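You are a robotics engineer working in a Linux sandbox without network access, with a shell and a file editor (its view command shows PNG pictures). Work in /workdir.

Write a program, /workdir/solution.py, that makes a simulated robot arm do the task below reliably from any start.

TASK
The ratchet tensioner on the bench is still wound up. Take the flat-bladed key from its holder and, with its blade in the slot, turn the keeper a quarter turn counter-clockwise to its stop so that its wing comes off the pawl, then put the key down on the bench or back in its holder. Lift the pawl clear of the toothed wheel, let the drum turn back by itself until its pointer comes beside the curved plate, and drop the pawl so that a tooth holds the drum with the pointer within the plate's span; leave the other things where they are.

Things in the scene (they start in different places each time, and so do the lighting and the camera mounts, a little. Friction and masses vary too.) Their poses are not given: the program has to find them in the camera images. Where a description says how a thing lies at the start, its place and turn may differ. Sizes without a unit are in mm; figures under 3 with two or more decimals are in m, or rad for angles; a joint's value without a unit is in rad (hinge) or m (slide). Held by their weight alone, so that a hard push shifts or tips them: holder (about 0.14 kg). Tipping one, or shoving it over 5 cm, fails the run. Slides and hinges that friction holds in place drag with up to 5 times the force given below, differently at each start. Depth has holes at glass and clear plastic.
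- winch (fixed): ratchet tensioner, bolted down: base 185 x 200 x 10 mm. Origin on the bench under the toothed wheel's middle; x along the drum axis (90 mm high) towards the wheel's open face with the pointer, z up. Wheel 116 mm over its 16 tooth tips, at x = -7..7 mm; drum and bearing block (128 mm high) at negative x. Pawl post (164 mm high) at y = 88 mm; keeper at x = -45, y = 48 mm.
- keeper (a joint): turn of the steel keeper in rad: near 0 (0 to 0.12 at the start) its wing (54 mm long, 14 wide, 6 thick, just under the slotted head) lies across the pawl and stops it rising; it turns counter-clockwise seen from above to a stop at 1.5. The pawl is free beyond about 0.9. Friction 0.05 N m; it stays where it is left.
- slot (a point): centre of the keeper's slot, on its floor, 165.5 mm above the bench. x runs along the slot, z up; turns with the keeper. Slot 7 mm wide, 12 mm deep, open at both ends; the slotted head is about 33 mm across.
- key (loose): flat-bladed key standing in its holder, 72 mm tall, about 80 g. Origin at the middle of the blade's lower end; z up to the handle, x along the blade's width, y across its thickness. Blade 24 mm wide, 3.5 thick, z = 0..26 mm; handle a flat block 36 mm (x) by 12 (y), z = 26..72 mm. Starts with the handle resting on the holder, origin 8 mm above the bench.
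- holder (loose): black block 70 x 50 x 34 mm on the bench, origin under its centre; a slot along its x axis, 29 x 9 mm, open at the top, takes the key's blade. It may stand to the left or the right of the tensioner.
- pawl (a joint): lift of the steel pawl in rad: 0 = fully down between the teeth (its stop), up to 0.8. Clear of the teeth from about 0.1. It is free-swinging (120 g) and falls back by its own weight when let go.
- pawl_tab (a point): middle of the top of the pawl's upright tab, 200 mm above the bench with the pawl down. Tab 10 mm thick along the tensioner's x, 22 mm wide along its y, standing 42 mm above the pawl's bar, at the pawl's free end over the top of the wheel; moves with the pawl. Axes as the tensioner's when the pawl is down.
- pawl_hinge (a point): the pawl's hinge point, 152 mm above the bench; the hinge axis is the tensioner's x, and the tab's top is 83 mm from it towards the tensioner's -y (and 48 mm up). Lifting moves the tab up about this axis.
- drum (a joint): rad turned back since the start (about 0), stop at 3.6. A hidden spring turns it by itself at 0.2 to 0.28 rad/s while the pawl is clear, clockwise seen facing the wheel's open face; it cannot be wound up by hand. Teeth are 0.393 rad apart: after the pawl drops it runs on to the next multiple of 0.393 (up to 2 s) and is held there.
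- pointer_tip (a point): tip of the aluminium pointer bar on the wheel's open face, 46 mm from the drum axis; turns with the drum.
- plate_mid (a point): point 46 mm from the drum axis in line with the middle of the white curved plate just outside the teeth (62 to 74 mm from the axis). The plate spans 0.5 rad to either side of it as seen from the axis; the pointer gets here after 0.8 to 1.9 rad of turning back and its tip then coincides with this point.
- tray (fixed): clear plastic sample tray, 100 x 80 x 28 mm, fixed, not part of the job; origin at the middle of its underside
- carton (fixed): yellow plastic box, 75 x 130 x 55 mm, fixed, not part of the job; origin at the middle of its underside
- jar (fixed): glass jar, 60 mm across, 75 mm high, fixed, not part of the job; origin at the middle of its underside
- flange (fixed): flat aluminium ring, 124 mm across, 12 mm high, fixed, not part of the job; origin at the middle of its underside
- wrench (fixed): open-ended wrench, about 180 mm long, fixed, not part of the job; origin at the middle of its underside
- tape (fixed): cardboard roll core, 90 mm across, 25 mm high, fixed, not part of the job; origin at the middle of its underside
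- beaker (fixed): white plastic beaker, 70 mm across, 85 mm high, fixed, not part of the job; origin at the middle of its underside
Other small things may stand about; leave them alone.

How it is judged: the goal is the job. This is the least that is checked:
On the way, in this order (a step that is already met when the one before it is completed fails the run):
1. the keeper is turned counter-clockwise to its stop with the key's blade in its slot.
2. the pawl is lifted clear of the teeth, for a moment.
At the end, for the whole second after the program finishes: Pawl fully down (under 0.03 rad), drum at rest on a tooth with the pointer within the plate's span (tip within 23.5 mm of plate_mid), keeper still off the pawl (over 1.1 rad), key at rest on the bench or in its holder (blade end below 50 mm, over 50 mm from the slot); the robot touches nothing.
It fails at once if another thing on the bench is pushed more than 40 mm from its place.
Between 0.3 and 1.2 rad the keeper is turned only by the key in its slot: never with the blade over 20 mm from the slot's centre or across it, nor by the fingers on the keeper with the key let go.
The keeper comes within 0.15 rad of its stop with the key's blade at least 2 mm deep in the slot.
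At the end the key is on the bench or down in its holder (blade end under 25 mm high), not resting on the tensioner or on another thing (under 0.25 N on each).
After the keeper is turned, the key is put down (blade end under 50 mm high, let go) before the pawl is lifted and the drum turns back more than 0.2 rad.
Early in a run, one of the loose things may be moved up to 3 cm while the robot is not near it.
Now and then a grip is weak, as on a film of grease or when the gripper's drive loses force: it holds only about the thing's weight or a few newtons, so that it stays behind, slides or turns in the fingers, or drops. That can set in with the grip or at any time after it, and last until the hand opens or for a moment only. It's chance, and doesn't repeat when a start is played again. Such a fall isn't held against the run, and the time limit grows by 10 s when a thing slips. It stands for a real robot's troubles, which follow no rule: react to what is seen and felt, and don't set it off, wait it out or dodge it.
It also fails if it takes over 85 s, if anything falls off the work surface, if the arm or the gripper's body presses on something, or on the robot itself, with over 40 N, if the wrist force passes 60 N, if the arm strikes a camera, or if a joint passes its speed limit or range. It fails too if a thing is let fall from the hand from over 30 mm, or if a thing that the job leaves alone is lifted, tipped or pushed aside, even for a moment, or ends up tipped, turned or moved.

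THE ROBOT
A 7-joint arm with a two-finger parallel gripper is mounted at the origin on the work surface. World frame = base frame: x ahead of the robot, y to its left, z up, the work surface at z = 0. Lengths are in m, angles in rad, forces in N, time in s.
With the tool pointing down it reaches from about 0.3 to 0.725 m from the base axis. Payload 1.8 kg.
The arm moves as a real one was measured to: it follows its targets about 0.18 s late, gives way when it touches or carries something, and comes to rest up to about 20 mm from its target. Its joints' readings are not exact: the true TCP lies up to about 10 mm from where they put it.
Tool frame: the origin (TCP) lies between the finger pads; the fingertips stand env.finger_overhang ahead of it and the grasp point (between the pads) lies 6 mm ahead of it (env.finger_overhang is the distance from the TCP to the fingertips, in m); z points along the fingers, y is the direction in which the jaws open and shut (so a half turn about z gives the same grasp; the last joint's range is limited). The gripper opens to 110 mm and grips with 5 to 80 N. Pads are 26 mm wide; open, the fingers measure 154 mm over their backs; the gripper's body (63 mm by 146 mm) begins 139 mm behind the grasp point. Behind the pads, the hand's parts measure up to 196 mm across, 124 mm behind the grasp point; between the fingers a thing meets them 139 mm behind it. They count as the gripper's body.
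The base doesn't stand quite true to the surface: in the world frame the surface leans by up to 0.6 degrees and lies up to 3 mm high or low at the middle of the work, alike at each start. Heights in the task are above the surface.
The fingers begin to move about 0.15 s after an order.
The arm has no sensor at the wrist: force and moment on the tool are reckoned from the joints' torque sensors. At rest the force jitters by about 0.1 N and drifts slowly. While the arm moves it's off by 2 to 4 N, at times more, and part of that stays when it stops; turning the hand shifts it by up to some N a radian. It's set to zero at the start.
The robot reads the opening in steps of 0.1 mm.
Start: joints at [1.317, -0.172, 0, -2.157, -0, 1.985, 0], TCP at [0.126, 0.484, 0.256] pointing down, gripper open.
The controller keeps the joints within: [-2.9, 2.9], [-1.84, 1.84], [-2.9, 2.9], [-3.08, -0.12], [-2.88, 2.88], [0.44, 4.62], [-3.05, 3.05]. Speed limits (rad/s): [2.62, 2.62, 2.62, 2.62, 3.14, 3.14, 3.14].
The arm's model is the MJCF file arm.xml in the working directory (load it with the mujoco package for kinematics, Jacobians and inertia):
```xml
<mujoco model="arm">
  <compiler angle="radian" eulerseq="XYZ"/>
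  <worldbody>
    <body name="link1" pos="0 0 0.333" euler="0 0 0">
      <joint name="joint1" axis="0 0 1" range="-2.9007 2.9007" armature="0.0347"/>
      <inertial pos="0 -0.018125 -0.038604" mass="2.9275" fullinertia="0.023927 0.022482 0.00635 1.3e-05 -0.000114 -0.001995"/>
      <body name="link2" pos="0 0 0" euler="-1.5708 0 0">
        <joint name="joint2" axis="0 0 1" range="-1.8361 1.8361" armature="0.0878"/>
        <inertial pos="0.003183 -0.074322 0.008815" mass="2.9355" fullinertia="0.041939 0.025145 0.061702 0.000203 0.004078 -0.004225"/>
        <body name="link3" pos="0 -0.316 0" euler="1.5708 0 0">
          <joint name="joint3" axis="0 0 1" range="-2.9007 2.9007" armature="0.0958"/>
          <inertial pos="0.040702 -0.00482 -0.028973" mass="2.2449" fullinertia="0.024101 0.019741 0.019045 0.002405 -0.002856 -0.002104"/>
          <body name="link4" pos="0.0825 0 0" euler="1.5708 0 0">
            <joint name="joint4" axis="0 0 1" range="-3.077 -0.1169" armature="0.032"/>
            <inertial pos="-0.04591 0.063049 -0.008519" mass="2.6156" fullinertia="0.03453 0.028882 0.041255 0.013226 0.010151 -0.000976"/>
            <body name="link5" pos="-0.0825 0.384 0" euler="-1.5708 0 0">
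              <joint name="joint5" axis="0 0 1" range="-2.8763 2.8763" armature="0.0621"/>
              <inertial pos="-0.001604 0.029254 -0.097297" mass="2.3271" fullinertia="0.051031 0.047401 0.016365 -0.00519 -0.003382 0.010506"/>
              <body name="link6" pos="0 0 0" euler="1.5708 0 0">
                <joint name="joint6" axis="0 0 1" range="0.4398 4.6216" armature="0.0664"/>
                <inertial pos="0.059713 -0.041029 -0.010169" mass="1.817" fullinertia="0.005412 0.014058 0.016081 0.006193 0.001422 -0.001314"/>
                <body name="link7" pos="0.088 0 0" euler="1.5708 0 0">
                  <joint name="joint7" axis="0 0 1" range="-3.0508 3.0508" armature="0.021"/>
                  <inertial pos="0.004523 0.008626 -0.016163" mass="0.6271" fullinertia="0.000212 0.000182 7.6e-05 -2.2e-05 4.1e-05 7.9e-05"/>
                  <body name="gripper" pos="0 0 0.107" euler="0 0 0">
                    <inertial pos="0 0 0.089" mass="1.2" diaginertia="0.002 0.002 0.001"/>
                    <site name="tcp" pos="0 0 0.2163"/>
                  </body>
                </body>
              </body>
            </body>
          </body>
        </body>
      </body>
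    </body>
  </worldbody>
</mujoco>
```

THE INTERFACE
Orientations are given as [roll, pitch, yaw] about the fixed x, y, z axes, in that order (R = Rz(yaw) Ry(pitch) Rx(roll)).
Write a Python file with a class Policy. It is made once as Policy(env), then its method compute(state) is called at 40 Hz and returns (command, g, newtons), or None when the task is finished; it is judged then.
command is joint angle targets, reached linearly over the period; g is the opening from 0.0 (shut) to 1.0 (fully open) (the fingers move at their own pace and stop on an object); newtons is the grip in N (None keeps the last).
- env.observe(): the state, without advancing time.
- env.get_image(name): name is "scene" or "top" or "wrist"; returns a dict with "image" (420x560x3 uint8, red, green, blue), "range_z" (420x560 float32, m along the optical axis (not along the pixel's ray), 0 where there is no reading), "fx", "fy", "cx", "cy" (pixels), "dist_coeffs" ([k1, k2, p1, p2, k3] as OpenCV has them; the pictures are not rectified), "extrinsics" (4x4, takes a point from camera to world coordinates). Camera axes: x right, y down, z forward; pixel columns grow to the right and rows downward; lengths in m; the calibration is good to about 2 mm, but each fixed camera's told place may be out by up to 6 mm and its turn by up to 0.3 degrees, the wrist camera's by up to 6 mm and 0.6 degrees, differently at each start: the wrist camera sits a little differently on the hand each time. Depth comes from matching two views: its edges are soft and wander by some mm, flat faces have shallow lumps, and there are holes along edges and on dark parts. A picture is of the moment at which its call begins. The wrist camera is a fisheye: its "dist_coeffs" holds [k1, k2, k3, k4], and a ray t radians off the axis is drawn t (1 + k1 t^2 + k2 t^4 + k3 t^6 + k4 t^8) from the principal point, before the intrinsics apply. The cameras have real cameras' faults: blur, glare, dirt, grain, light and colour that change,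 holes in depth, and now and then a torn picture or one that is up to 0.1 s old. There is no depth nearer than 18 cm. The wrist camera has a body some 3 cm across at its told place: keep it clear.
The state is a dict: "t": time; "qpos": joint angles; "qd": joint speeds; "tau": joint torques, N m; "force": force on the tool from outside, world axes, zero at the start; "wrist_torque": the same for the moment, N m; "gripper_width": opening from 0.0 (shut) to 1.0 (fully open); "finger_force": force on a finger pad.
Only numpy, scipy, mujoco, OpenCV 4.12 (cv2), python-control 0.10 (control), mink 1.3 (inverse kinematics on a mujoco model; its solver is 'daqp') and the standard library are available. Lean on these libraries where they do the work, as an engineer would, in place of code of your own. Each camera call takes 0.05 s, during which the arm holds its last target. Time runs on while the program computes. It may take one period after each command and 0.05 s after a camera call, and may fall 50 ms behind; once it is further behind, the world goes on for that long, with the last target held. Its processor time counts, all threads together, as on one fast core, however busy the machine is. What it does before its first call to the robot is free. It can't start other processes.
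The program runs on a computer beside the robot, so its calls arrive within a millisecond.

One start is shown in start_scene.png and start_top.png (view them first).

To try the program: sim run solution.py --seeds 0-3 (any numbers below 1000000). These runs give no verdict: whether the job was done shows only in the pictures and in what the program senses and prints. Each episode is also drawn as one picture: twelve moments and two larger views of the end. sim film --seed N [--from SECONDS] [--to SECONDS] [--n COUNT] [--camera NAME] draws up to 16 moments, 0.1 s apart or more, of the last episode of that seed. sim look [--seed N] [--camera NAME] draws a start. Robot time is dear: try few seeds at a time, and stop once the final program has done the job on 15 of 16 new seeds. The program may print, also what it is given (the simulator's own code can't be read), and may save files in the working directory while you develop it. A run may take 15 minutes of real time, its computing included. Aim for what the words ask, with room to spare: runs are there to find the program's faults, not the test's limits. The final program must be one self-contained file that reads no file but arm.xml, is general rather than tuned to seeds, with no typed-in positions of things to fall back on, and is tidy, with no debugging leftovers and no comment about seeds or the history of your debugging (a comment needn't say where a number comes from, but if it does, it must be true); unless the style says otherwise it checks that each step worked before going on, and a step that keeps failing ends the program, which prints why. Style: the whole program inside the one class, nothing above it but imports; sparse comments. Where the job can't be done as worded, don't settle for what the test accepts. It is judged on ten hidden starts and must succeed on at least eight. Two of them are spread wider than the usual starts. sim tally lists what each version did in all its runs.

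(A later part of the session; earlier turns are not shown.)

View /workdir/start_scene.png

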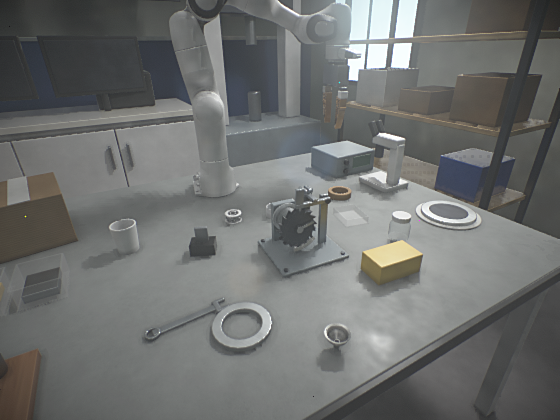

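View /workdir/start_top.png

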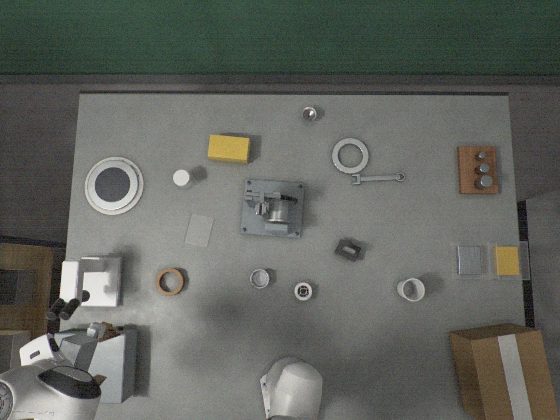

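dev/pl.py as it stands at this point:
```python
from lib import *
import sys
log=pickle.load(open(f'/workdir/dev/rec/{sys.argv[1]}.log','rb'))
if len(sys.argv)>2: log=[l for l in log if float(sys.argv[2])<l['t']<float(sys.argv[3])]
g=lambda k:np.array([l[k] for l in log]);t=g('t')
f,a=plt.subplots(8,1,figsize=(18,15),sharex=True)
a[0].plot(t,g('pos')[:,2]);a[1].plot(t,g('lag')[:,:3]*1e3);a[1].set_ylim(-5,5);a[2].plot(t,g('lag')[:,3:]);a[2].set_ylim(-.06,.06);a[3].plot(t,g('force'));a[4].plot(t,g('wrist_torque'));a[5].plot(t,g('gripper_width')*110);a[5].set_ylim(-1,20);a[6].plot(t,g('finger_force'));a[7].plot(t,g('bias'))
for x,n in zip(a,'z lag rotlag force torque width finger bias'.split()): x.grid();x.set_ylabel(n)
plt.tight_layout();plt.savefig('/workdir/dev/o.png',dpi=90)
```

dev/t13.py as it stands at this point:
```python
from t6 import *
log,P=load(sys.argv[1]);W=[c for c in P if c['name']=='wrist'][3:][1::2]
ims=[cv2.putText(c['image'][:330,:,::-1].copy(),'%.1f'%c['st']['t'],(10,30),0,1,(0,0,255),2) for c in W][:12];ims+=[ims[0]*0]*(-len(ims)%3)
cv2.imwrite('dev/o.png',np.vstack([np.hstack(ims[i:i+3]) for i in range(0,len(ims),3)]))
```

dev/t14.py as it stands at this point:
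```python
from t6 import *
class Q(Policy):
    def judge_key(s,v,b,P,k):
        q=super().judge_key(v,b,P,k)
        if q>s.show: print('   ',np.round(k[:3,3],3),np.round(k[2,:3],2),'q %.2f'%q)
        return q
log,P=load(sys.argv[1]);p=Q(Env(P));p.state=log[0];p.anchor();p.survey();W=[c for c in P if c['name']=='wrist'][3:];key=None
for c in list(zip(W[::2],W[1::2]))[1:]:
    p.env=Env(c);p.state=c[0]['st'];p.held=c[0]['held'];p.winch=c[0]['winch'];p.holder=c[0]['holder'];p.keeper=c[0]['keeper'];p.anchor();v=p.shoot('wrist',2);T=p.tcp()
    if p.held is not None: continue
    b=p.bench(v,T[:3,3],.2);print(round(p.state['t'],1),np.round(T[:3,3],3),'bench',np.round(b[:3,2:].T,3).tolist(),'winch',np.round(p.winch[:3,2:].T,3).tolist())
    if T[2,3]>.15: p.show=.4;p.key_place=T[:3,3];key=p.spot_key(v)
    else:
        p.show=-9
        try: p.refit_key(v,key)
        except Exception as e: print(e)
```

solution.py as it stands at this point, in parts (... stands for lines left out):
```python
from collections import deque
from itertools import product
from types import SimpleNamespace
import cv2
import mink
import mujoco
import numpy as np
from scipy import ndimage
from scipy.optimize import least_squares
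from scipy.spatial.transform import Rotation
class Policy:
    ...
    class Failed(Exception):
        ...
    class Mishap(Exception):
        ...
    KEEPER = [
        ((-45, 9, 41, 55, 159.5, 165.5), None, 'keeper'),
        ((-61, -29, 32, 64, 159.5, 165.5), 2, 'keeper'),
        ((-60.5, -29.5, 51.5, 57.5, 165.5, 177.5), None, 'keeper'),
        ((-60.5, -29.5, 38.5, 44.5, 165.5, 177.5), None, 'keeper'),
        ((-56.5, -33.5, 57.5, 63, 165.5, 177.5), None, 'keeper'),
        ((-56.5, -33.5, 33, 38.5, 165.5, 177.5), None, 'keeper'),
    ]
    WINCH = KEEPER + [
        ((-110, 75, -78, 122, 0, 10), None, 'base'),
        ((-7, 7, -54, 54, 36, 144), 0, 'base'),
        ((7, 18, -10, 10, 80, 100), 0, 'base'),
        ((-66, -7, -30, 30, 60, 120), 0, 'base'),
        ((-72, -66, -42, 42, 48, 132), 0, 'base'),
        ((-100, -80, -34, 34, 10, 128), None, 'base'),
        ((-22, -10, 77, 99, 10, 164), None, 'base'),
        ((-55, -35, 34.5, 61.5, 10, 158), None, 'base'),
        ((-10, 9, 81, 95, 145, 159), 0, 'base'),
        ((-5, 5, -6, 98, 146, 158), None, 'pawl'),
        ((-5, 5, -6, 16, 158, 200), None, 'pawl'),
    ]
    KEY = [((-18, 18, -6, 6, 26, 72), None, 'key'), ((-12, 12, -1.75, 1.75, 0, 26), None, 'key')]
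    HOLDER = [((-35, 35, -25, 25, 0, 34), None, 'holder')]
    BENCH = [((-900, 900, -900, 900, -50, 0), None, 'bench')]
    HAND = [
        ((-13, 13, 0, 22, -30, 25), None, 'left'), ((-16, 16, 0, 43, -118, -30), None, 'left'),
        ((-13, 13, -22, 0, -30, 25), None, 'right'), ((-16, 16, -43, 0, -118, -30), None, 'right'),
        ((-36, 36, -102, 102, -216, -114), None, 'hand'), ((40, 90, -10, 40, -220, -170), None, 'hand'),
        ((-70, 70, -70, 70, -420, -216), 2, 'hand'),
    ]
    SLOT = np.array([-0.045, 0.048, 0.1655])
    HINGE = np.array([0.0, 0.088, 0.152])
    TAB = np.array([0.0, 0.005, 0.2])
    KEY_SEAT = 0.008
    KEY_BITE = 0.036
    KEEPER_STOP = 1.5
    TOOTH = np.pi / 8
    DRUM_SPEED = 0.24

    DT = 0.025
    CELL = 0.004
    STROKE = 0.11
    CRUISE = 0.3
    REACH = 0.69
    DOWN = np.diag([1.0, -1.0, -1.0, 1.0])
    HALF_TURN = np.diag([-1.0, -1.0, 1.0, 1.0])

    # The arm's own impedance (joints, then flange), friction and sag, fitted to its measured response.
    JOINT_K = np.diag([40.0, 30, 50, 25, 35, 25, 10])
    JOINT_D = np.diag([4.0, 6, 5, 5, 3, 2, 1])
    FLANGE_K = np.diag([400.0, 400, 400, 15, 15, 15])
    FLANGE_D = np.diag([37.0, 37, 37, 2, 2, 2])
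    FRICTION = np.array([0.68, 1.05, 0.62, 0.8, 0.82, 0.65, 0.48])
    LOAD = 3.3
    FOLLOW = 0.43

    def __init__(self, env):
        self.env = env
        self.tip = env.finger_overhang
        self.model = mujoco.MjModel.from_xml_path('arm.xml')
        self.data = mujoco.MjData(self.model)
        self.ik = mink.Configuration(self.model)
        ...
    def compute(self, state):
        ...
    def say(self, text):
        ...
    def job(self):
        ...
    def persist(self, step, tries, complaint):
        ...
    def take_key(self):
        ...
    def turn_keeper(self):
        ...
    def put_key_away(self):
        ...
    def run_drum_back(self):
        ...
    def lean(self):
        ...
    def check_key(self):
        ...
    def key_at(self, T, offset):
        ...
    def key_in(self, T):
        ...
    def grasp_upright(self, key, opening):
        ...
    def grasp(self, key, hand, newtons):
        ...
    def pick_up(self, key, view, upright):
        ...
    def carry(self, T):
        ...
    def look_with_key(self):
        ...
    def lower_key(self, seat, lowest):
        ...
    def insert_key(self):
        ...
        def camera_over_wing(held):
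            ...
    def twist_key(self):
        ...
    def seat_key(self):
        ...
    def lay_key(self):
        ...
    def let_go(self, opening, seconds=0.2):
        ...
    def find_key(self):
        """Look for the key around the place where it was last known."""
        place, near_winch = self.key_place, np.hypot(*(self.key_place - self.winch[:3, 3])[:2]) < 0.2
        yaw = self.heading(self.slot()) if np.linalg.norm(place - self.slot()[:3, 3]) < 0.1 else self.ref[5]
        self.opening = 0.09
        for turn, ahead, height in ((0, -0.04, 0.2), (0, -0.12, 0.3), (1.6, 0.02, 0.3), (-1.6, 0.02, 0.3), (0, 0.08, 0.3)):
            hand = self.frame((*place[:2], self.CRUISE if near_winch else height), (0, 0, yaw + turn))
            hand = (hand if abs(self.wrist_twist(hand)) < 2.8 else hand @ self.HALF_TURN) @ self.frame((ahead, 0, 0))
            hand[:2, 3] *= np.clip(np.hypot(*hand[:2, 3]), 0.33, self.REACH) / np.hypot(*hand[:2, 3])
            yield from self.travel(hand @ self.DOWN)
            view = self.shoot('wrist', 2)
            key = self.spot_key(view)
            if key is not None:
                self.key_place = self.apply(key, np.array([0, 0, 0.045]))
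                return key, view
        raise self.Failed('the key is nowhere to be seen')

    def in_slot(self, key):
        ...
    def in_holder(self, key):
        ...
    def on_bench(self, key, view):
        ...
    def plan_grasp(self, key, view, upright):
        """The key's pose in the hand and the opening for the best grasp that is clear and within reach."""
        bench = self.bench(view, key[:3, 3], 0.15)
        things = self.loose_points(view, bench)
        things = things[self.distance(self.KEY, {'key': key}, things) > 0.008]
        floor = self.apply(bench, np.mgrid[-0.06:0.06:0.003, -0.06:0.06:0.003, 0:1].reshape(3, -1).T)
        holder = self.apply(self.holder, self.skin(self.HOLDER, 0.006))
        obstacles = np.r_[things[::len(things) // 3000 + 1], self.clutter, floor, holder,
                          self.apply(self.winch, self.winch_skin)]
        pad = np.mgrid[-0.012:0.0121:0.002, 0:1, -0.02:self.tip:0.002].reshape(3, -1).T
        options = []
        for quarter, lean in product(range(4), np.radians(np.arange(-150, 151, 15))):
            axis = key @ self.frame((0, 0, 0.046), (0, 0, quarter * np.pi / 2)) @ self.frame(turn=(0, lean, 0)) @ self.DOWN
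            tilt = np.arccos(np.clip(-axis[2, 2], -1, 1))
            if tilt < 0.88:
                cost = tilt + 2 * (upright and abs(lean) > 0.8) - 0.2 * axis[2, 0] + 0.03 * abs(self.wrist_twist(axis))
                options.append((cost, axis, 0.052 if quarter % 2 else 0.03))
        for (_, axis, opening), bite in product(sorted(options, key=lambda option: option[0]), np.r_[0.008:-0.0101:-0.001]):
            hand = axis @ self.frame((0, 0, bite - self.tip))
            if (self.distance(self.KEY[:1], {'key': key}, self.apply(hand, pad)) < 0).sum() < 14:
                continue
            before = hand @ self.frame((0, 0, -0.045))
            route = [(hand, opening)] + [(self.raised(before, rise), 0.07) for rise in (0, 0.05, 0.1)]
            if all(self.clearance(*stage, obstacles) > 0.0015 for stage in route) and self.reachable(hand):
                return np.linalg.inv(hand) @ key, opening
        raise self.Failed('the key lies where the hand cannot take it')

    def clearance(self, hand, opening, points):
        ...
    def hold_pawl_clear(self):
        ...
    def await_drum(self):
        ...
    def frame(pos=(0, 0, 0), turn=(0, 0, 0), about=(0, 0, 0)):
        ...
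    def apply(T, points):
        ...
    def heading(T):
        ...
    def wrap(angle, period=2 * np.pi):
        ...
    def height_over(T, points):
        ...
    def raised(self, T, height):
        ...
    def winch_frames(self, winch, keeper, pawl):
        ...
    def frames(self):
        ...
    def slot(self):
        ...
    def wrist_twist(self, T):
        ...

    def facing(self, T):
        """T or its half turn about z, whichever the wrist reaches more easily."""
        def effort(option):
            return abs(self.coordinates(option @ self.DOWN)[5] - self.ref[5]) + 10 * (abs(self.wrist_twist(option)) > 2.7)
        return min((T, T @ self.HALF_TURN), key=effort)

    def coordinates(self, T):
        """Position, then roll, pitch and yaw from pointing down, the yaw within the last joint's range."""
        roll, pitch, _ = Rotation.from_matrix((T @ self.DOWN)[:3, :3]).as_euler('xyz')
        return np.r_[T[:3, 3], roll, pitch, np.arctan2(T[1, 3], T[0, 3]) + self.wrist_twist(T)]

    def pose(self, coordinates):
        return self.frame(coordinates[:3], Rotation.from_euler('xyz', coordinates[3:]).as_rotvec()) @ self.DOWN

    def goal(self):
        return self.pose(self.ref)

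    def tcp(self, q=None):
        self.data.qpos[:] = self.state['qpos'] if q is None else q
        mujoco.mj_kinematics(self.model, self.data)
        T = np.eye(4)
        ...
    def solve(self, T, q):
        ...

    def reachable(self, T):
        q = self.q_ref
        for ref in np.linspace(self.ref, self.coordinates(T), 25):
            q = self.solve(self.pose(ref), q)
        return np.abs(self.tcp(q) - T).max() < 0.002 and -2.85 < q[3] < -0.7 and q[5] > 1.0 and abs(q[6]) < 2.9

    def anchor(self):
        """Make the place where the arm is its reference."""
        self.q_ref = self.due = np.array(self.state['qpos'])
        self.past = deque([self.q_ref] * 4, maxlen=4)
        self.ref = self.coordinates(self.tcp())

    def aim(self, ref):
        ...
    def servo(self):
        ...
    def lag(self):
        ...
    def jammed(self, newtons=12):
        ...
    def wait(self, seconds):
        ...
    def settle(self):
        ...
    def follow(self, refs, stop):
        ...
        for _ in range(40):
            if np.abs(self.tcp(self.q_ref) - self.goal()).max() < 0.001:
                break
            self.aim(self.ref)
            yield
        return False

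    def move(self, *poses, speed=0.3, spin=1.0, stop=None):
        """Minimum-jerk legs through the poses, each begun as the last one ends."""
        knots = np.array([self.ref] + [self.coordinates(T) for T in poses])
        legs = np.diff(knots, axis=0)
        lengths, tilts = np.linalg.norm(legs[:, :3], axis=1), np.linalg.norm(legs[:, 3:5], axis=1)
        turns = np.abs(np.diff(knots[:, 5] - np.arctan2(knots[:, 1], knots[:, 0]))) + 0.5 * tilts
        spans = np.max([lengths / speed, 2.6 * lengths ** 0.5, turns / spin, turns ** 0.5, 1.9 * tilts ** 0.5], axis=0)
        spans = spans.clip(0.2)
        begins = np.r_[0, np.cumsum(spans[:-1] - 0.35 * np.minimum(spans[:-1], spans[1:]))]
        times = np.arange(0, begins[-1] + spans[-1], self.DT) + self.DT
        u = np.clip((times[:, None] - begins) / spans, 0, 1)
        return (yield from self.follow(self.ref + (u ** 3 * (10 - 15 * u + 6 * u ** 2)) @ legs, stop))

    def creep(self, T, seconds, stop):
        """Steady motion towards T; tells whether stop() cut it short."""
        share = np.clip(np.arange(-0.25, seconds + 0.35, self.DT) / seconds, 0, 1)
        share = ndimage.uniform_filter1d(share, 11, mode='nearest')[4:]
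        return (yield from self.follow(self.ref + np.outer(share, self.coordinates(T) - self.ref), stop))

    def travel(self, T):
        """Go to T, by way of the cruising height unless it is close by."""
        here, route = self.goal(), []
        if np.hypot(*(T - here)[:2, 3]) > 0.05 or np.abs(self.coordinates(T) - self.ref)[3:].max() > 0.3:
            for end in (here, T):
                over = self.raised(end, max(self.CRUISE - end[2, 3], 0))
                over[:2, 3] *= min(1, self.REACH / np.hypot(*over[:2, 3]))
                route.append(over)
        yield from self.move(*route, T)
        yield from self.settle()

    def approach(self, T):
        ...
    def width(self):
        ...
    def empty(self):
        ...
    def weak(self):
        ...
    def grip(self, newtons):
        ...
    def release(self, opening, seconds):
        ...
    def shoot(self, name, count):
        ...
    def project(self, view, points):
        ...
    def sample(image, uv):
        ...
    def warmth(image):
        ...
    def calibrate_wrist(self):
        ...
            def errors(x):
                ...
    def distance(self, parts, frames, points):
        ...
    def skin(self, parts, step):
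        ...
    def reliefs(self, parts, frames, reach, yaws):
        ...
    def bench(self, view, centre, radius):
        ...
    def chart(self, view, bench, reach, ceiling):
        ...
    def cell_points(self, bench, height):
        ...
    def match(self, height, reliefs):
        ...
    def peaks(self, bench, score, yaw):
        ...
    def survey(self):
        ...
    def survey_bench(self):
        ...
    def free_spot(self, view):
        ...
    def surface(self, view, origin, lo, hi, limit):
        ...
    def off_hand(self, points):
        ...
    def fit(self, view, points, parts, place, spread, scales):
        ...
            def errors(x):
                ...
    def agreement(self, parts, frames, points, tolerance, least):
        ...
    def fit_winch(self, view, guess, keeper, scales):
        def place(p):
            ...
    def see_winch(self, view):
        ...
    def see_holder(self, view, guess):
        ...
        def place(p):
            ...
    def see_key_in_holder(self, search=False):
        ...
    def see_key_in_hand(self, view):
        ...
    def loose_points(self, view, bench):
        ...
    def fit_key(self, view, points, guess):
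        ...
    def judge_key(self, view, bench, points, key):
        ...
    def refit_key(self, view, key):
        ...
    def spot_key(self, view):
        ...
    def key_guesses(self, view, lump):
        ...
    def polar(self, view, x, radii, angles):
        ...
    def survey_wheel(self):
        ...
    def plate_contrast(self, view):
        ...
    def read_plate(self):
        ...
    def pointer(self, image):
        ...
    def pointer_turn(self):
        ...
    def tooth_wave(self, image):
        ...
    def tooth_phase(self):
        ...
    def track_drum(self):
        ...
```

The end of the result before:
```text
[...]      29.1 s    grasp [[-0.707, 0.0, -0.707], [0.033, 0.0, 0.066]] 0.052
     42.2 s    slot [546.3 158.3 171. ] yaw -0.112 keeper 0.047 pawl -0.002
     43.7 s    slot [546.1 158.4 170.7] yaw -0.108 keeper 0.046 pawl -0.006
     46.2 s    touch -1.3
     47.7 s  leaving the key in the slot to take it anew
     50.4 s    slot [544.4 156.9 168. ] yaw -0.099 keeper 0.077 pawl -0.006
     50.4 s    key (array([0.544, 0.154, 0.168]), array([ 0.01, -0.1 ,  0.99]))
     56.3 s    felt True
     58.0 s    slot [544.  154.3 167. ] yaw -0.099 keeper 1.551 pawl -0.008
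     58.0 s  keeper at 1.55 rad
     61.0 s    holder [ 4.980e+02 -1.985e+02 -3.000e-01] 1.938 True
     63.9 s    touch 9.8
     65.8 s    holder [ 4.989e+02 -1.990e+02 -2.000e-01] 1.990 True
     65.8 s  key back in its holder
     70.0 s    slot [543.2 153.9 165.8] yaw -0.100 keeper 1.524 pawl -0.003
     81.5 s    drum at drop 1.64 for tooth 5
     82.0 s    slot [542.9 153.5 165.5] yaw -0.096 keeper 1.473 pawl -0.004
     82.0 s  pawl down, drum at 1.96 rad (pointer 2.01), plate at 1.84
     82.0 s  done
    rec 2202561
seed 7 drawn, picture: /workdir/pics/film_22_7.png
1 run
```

```bash
cd /workdir; sim film --seed 7 --from 17 --to 52 --n 16 --camera scene; python dev/pl.py 2202561 12 58
```

View /workdir/dev/o.png

```text
picture: /workdir/pics/part_1_7.png
```

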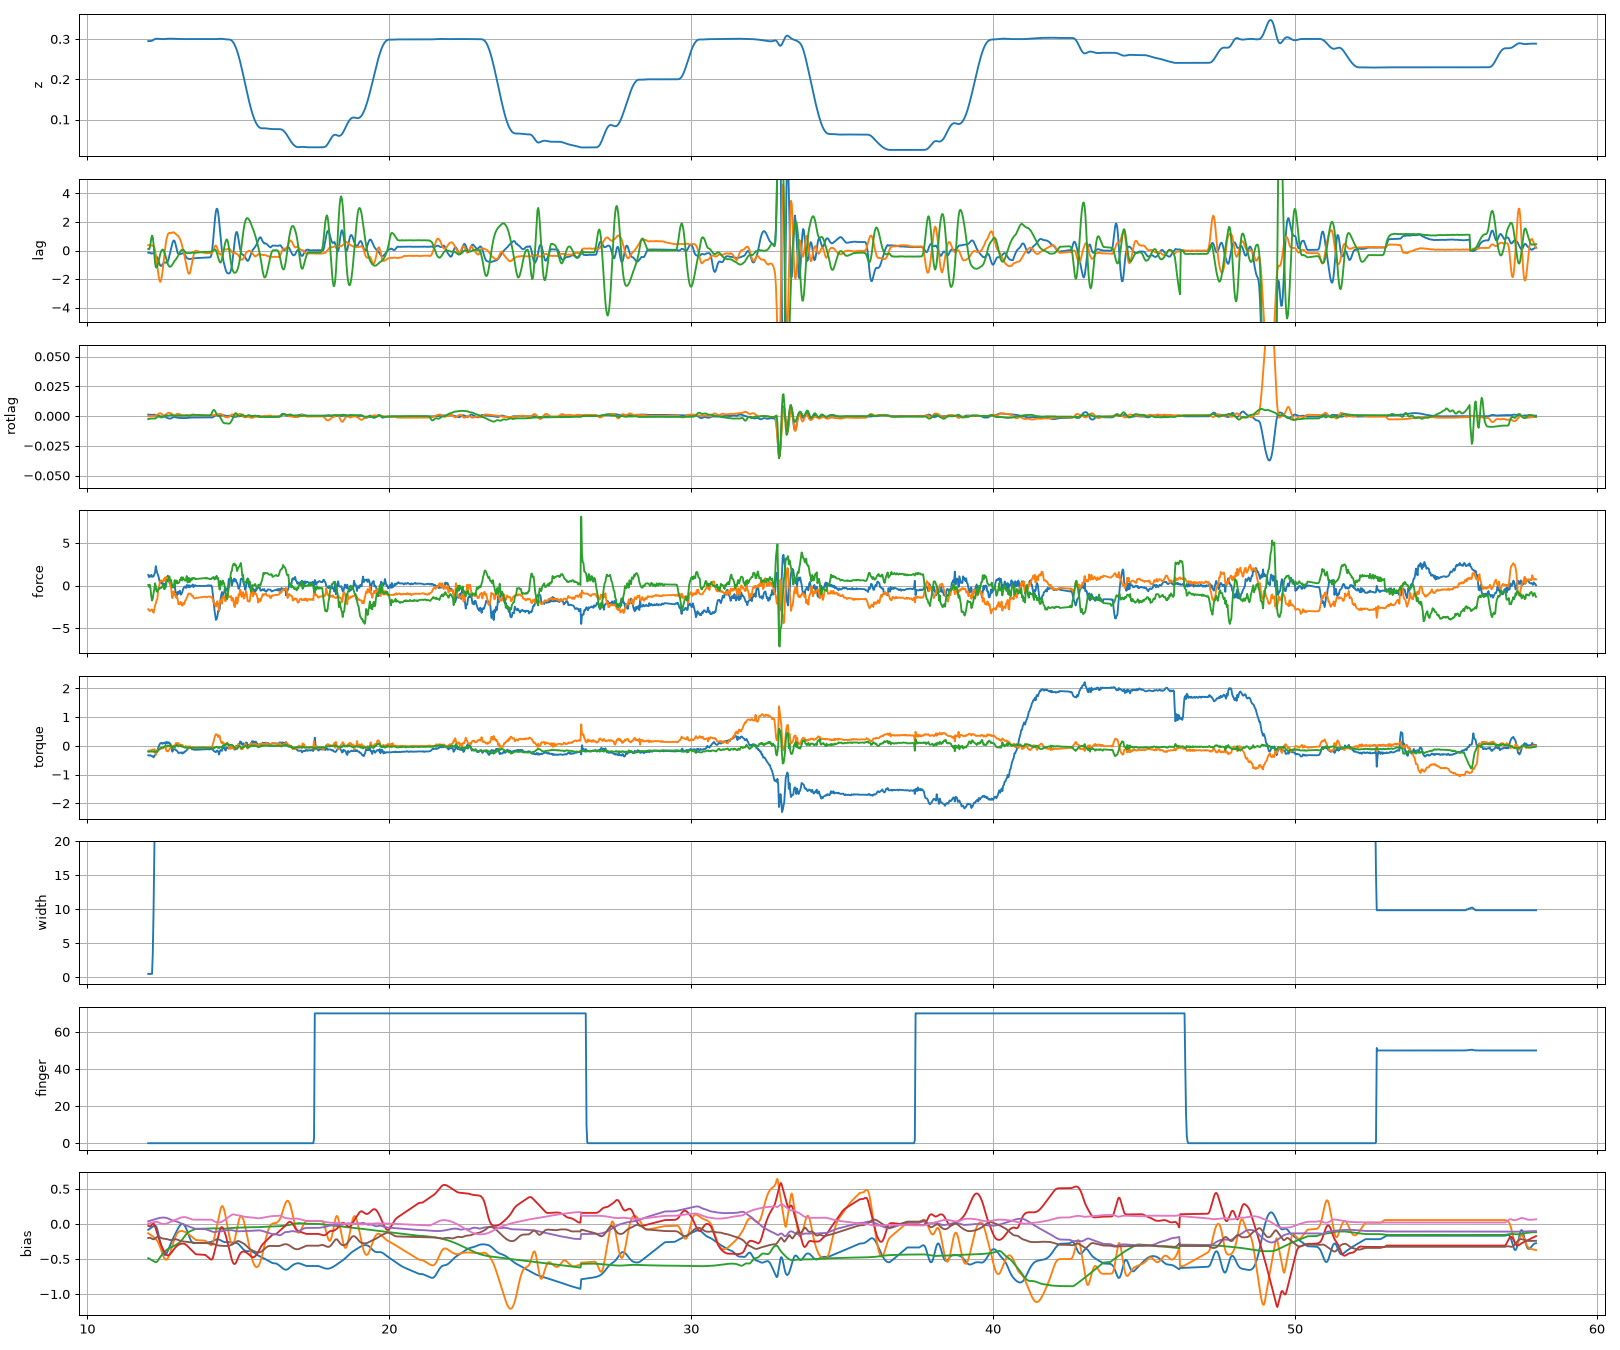

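View /workdir/pics/part_1_7.png

```bash
cd /workdir; python - <<'E'
import pickle,numpy as np
np.set_printoptions(suppress=True,precision=2,linewidth=200)
L=pickle.load(open('dev/rec/2202561.log','rb'))
for a,b in zip(L,L[1:]):
    if (32.5<b['t']<33.3 or 48.6<b['t']<49.6) and round(b['t']*40)%4==0: print(round(b['t'],2),b['ref'],(b['ref']-a['ref'])*40,b['qd'])
import glob
print(np.max([np.abs([l['qd'] for l in pickle.load(open(f,'rb'))]).max(0) for f in glob.glob('dev/rec/*.log')],0))
E
```

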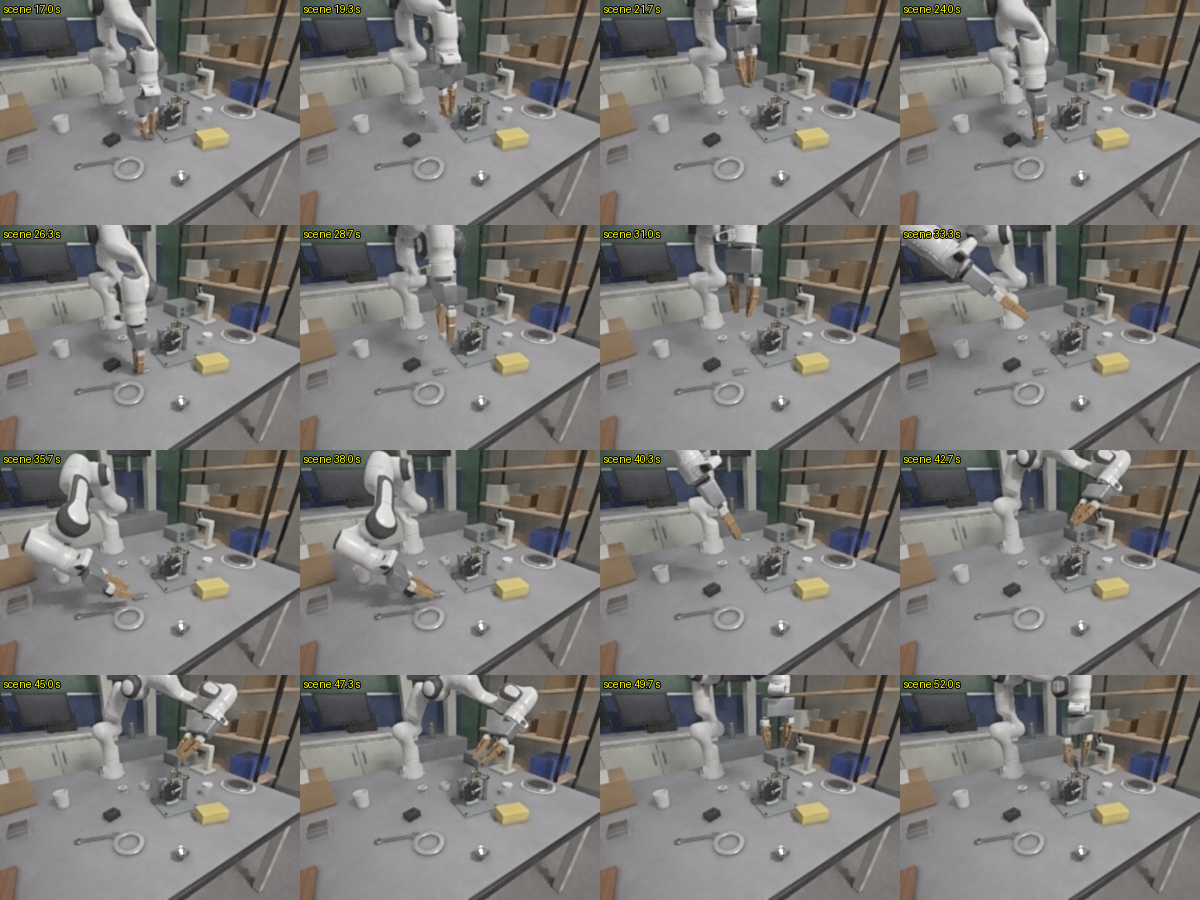

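```text
32.51 [-0.41 -0.06 -0.01 -2.07  0.6   2.19 -1.38] [-0.51  0.55  0.02  0.7   0.64 -1.06 -2.  ] [-0.46  0.43 -0.    0.53  0.75 -0.85 -2.01]
32.61 [-0.46  0.01 -0.01 -1.98  0.66  2.07 -1.58] [-0.56  0.78  0.03  0.99  0.49 -1.36 -2.  ] [-0.51  0.61  0.    0.76  0.61 -1.11 -2.01]
32.71 [-0.52  0.11 -0.   -1.86  0.69  1.91 -1.78] [-0.59  1.1   0.05  1.44  0.3  -1.74 -2.  ] [-0.57  0.83  0.04  1.07  0.46 -1.41 -2.  ]
32.81 [-0.57  0.23  0.   -1.7   0.7   1.73 -1.95] [-0.26  0.92  0.02  1.25 -0.05 -1.25 -0.95] [-0.59  1.16  0.05  1.39  0.24 -1.88 -1.89]
32.91 [-0.58  0.29  0.   -1.61  0.7   1.65 -2.  ] [-0.1   0.61  0.    0.85 -0.07 -0.77 -0.47] [-0.26  1.16  0.03  1.27 -0.09 -1.2  -1.03]
33.01 [-0.59  0.35  0.   -1.53  0.69  1.58 -2.04] [-0.07  0.54  0.    0.77 -0.07 -0.66 -0.35] [-0.01  0.5   0.    1.03  0.01 -0.13 -0.19]
33.11 [-0.59  0.4   0.   -1.46  0.68  1.52 -2.07] [-0.04  0.45 -0.    0.66 -0.06 -0.54 -0.26] [-0.09  0.32 -0.    0.78 -0.14 -1.41 -0.37]
33.21 [-0.6   0.44  0.   -1.4   0.68  1.48 -2.09] [-0.02  0.36 -0.    0.53 -0.04 -0.41 -0.18] [-0.07  0.36 -0.    0.44 -0.05 -0.07 -0.22]
48.69 [ 0.51  0.6  -0.   -1.   -0.24  1.14 -0.5 ] [-0.49 -0.72 -0.   -0.92  0.87  0.6   1.23] [-0.48 -0.39  0.   -0.38  0.87  0.28  1.12]
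48.79 [ 0.46  0.51 -0.   -1.12 -0.16  1.22 -0.37] [-0.47 -0.95 -0.   -1.34  0.79  0.91  1.27] [-0.5  -0.78  0.   -1.01  0.85  0.67  1.25]
48.89 [ 0.42  0.41 -0.   -1.27 -0.09  1.32 -0.25] [-0.4  -1.05 -0.   -1.5   0.63  1.08  1.25] [-0.46 -1.01  0.   -1.15  0.75  1.01  1.28]
48.99 [ 0.38  0.3  -0.   -1.42 -0.04  1.43 -0.13] [-0.3  -1.04  0.   -1.47  0.45  1.12  1.2 ] [-0.38 -1.14 -0.   -1.17  0.59  1.05  1.24]
49.09 [ 0.36  0.2  -0.   -1.55 -0.    1.54 -0.01] [-0.2  -0.95  0.   -1.33  0.28  1.06  1.14] [-0.27 -1.14  0.   -1.24  0.41  1.07  1.21]
49.19 [ 0.35  0.12 -0.   -1.67  0.01  1.64  0.1 ] [-0.1  -0.8   0.   -1.11  0.13  0.92  1.06] [-0.16 -0.95  0.   -1.36  0.24  0.99  1.14]
49.29 [ 0.34  0.05 -0.   -1.77  0.02  1.72  0.2 ] [-0.03 -0.63  0.   -0.86  0.01  0.74  0.94] [-0.07 -0.67  0.   -1.48  0.09  0.89  1.05]
49.39 [ 0.34 -0.    0.   -1.84  0.02  1.78  0.28] [ 0.01 -0.46  0.   -0.62 -0.05  0.54  0.76] [-0.02 -0.42  0.   -1.25  0.01  0.88  0.89]
49.49 [ 0.34 -0.04  0.   -1.89  0.01  1.82  0.35] [ 0.03 -0.29  0.   -0.4  -0.07  0.35  0.54] [-0.   -0.34 -0.   -0.57 -0.06  0.59  0.71]
49.59 [ 0.35 -0.06  0.   -1.92  0.    1.85  0.39] [ 0.02 -0.16 -0.   -0.21 -0.05  0.19  0.31] [ 0.01 -0.42 -0.   -0.28 -0.06  0.11  0.48]
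[2.03 1.4  0.12 1.51 1.28 2.17 2.16]
```

```bash
cd /workdir; python - <<'E'
s=open('solution.py').read()
a=s.index("    def coordinates(self");b=s.index("    def goal(self")
s=s[:a]+'''    def coordinates(self, T):
        """Position, tilt from pointing down (about x and y), and yaw within the last joint's range."""
        tilt = Rotation.align_vectors(-T[:3, 2], [0, 0, 1])[0].as_rotvec()
        yaw, bearing = self.heading(self.frame(turn=-tilt) @ T), np.arctan2(T[1, 3], T[0, 3])
        return np.r_[T[:3, 3], tilt[:2], bearing + self.wrap(yaw - bearing)]

    def pose(self, ref):
        return self.frame(ref[:3], (ref[3], ref[4], 0)) @ self.frame(turn=(0, 0, ref[5])) @ self.DOWN

'''+s[b:]
a=s.index("    def move(self");b=s.index("    def creep(self")
s=s[:a]+'''    def move(self, *poses, speed=0.3, spin=1.0, stop=None):
        """Minimum-jerk legs through the poses, each begun as the last one ends."""
        ease = lambda u: u ** 3 * (10 - 15 * u + 6 * u ** 2)
        knots = np.array([self.ref] + [self.coordinates(T) for T in poses])
        legs, spans, path = np.diff(knots, axis=0), [], [self.q_ref]
        for knot, leg in zip(knots, legs):
            path = path[-1:]
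            for share in ease(np.linspace(0.1, 1, 10)):
                path.append(self.solve(self.pose(knot + share * leg), path[-1]))
            length, turn = np.linalg.norm(leg[:3]), np.abs(path[-1] - path[0]).max()
            for_joints = 10 * np.abs(np.diff(path, axis=0) / self.JOINT_SPEED).max()
            spans.append(max(length / speed, 2.6 * length ** 0.5, abs(leg[5]) / spin if spin < 1 else 0,
                             turn ** 0.5, for_joints, 0.2))
        spans = np.array(spans)
        begins = np.r_[0, np.cumsum(spans[:-1] - 0.35 * np.minimum(spans[:-1], spans[1:]))]
        times = np.arange(0, begins[-1] + spans[-1], self.DT) + self.DT
        return (yield from self.follow(self.ref + ease(np.clip((times[:, None] - begins) / spans, 0, 1)) @ legs, stop))

'''+s[b:]
s=s.replace("speed=0.3, spin=1.0, stop","speed=0.33, spin=2.0, stop").replace("abs(leg[5]) / spin if spin < 1 else 0,\n                             turn","abs(leg[5]) / spin, turn")
s=s.replace("    LOAD = 3.3\n","    LOAD = 3.3\n    JOINT_SPEED = np.array([1.5, 1.0, 1.0, 1.05, 1.5, 1.6, 1.85])\n")
s=s.replace('''                over = self.raised(end, max(self.CRUISE - end[2, 3], 0))
                over[:2, 3] *= min(1, self.REACH / np.hypot(*over[:2, 3]))
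                route.append(over)
''','''                route.append(self.within_reach(self.raised(end, max(self.CRUISE - end[2, 3], 0))))
''')
s=s.replace('''            hand[:2, 3] *= np.clip(np.hypot(*hand[:2, 3]), 0.33, self.REACH) / np.hypot(*hand[:2, 3])
            yield from self.travel(hand @ self.DOWN)
''','''            yield from self.travel(self.within_reach(hand @ self.DOWN))
''')
s=s.replace('''    def anchor(self):''','''    def within_reach(self, T):
        """T, moved towards or away from the base as far as the elbow needs."""
        wrist = T[:3, 3] - 0.323 * T[:3, 2] - [0, 0, 0.333]
        radius = np.hypot(*wrist[:2])
        allowed = np.clip(radius, 0.3, 0.088 + np.sqrt(0.67 ** 2 - wrist[2] ** 2))
        return self.frame((*(wrist[:2] * (allowed / radius - 1)), 0)) @ T

    def anchor(self):''').replace("    REACH = 0.69\n","")
s=s.replace("cost = tilt + 2 * (upright and abs(lean) > 0.8) - 0.2 * axis[2, 0] + 0.03 * abs(self.wrist_twist(axis))","cost = tilt + 2 * (upright and abs(lean) > 0.8) + 0.15 * axis[:3, 0] @ key[:3, 2]")
open('solution.py','w').write(s)
E
grep -n "spans.append" -A1 solution.py; . dev/inj.sh; inj "np.hypot(*(s.tcp()-s.slot())[:2,3])<.035"; sim run dev/run.py --seeds 8;  inj "s.keeper>1.4 and np.hypot(*(s.tcp()-s.slot())[:2,3])>.06"; sim run dev/run.py --seeds 9
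```

```text
653:            spans.append(max(length / speed, 2.6 * length ** 0.5, abs(leg[5]) / spin, turn ** 0.5, for_joints, 0.2))
654-        spans = np.array(spans)
seed 8: ran (24.16 s, 2.51 s of it while the program computed)
  peaks (forces smoothed over 0.04 s; joint_speed as a share of its limit): {'wrist_N': 2.33, 'joint_speed': 0.61}
  printed:
      4.5 s    holder [ 5.065e+02  2.091e+02 -2.000e-01] 1.350 True
      9.7 s  INJECT
     10.4 s  the key slipped from the fingers
     11.5 s    slot [495.5  11.  165.2] yaw 0.057 keeper 0.118 pawl -0.002
     11.5 s    holder [505.8 205.2  -3.5] 1.335 True
     11.5 s    key None
     13.5 s    holder [505.5 206.   -2.1] 1.360 True
     13.5 s    key None
     15.9 s    holder [507.1 205.2  -1.3] 1.364 True
     15.9 s    key None
     19.8 s    holder [501.8 204.5  -5.9] 1.334 True
     19.8 s    key None
     22.2 s    holder [506.2 201.   -5.5] 1.356 True
     22.2 s    key None
     22.2 s  stopping: the key is nowhere to be seen
    rec 2203816
seed 8 drawn, picture: /workdir/pics/film_23_8.png
1 run
seed 9: stopped at 85.00 s: out of time (85.0 s, 2.29 s of it while the program computed)
  peaks (forces smoothed over 0.04 s; joint_speed as a share of its limit): {'wrist_N': 5.87, 'joint_speed': 0.61}
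  printed:
      4.5 s    holder [584.8 250.3   0.8] 1.560 True
     10.9 s  the key moved in the fingers by 3 mm and 0.00 rad
     10.9 s    slot [536.8 -38.1 165.7] yaw -0.189 keeper 0.086 pawl -0.002
     12.7 s    slot [536.1 -36.6 165.6] yaw -0.185 keeper 0.099 pawl -0.004
     15.0 s    touch -0.7
     18.5 s    felt True
     20.2 s    slot [535.3 -38.2 165.2] yaw -0.184 keeper 1.445 pawl -0.007
     20.2 s  keeper at 1.45 rad
     21.2 s  INJECT
     23.0 s  the key slipped from the fingers
     25.4 s    holder [5.849e+02 2.493e+02 3.000e-01] 1.530 True
     25.4 s    key (array([0.583, 0.182, 0.052]), array([0.99, 0.16, 0.  ]))
     25.4 s    grasp [[-1.0, 0.0, -0.0], [0.046, 0.0, 0.017]] 0.03
     39.5 s    touch -0.9
     41.7 s    holder [586.4 250.6   1.3] 1.534 True
     41.7 s    key (array([0.472, 0.084, 0.02 ]), array([-0.99,  0.12, -0.02]))
     41.7 s    grasp [[-1.0, -0.0, -0.0], [0.046, -0.0, 0.017]] 0.03
     52.8 s    touch -0.7
     55.7 s    holder [586.1 250.4   0.8] 1.585 True
     55.7 s    key (array([0.435, 0.062, 0.02 ]), array([-0.99,  0.11, -0.02]))
     55.7 s    grasp [[-1.0, 0.0, -0.0], [0.046, 0.0, 0.017]] 0.03
     69.3 s    touch None
     71.5 s    key (array([ 0.381, -0.11 ,  0.017]), array([-0.99,  0.17,  0.01]))
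     71.5 s    grasp [[-0.966, -0.0, -0.259], [0.044, 0.0, 0.03]] 0.03
seed 9 drawn, picture: /workdir/pics/film_24_9.png
1 run
```

```bash
cd /workdir; python dev/t13.py 2203816; python dev/t14.py 2203816
```

View /workdir/dev/o.png

View /workdir/pics/film_24_9.png

```text
11.5 [0.424 0.011 0.301] bench [[-0.011, 0.016, 1.0], [0.424, 0.011, -0.001]] winch [[0.009, -0.003, 1.0], [0.536, -0.032, -0.001]]
    [0.557 0.243 0.006] [ 0.77  0.64 -0.03] q 0.53
    [0.473 0.261 0.001] [-0.79  0.62  0.07] q 0.52
    [0.559 0.243 0.001] [-0.79 -0.61  0.07] q 0.43
    [0.472 0.261 0.001] [-0.79  0.61  0.03] q 0.42
13.5 [0.344 0.006 0.3  ] bench [[-0.01, 0.015, 1.0], [0.344, 0.006, -0.001]] winch [[-0.011, 0.015, 1.0], [0.545, -0.037, 0.001]]
15.9 [0.462 0.032 0.3  ] bench [[-0.008, 0.003, 1.0], [0.462, 0.032, -0.001]] winch [[-0.011, 0.015, 1.0], [0.545, -0.036, 0.002]]
19.8 [ 0.464 -0.007  0.3  ] bench [[0.002, 0.02, 1.0], [0.464, -0.007, -0.001]] winch [[-0.009, 0.003, 1.0], [0.545, -0.036, -0.0]]
22.2 [0.544 0.018 0.3  ] bench [[-0.012, 0.017, 1.0], [0.544, 0.018, -0.002]] winch [[0.002, 0.02, 1.0], [0.542, -0.039, -0.001]]
    [ 0.472  0.266 -0.015] [-0.72  0.56  0.4 ] q 0.49
    [0.462 0.249 0.011] [-0.8   0.57 -0.17] q 0.45
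    [0.541 0.219 0.028] [ 0.66  0.56 -0.5 ] q 0.40
    [ 0.468  0.26  -0.007] [-0.78  0.56  0.28] q 0.63
```

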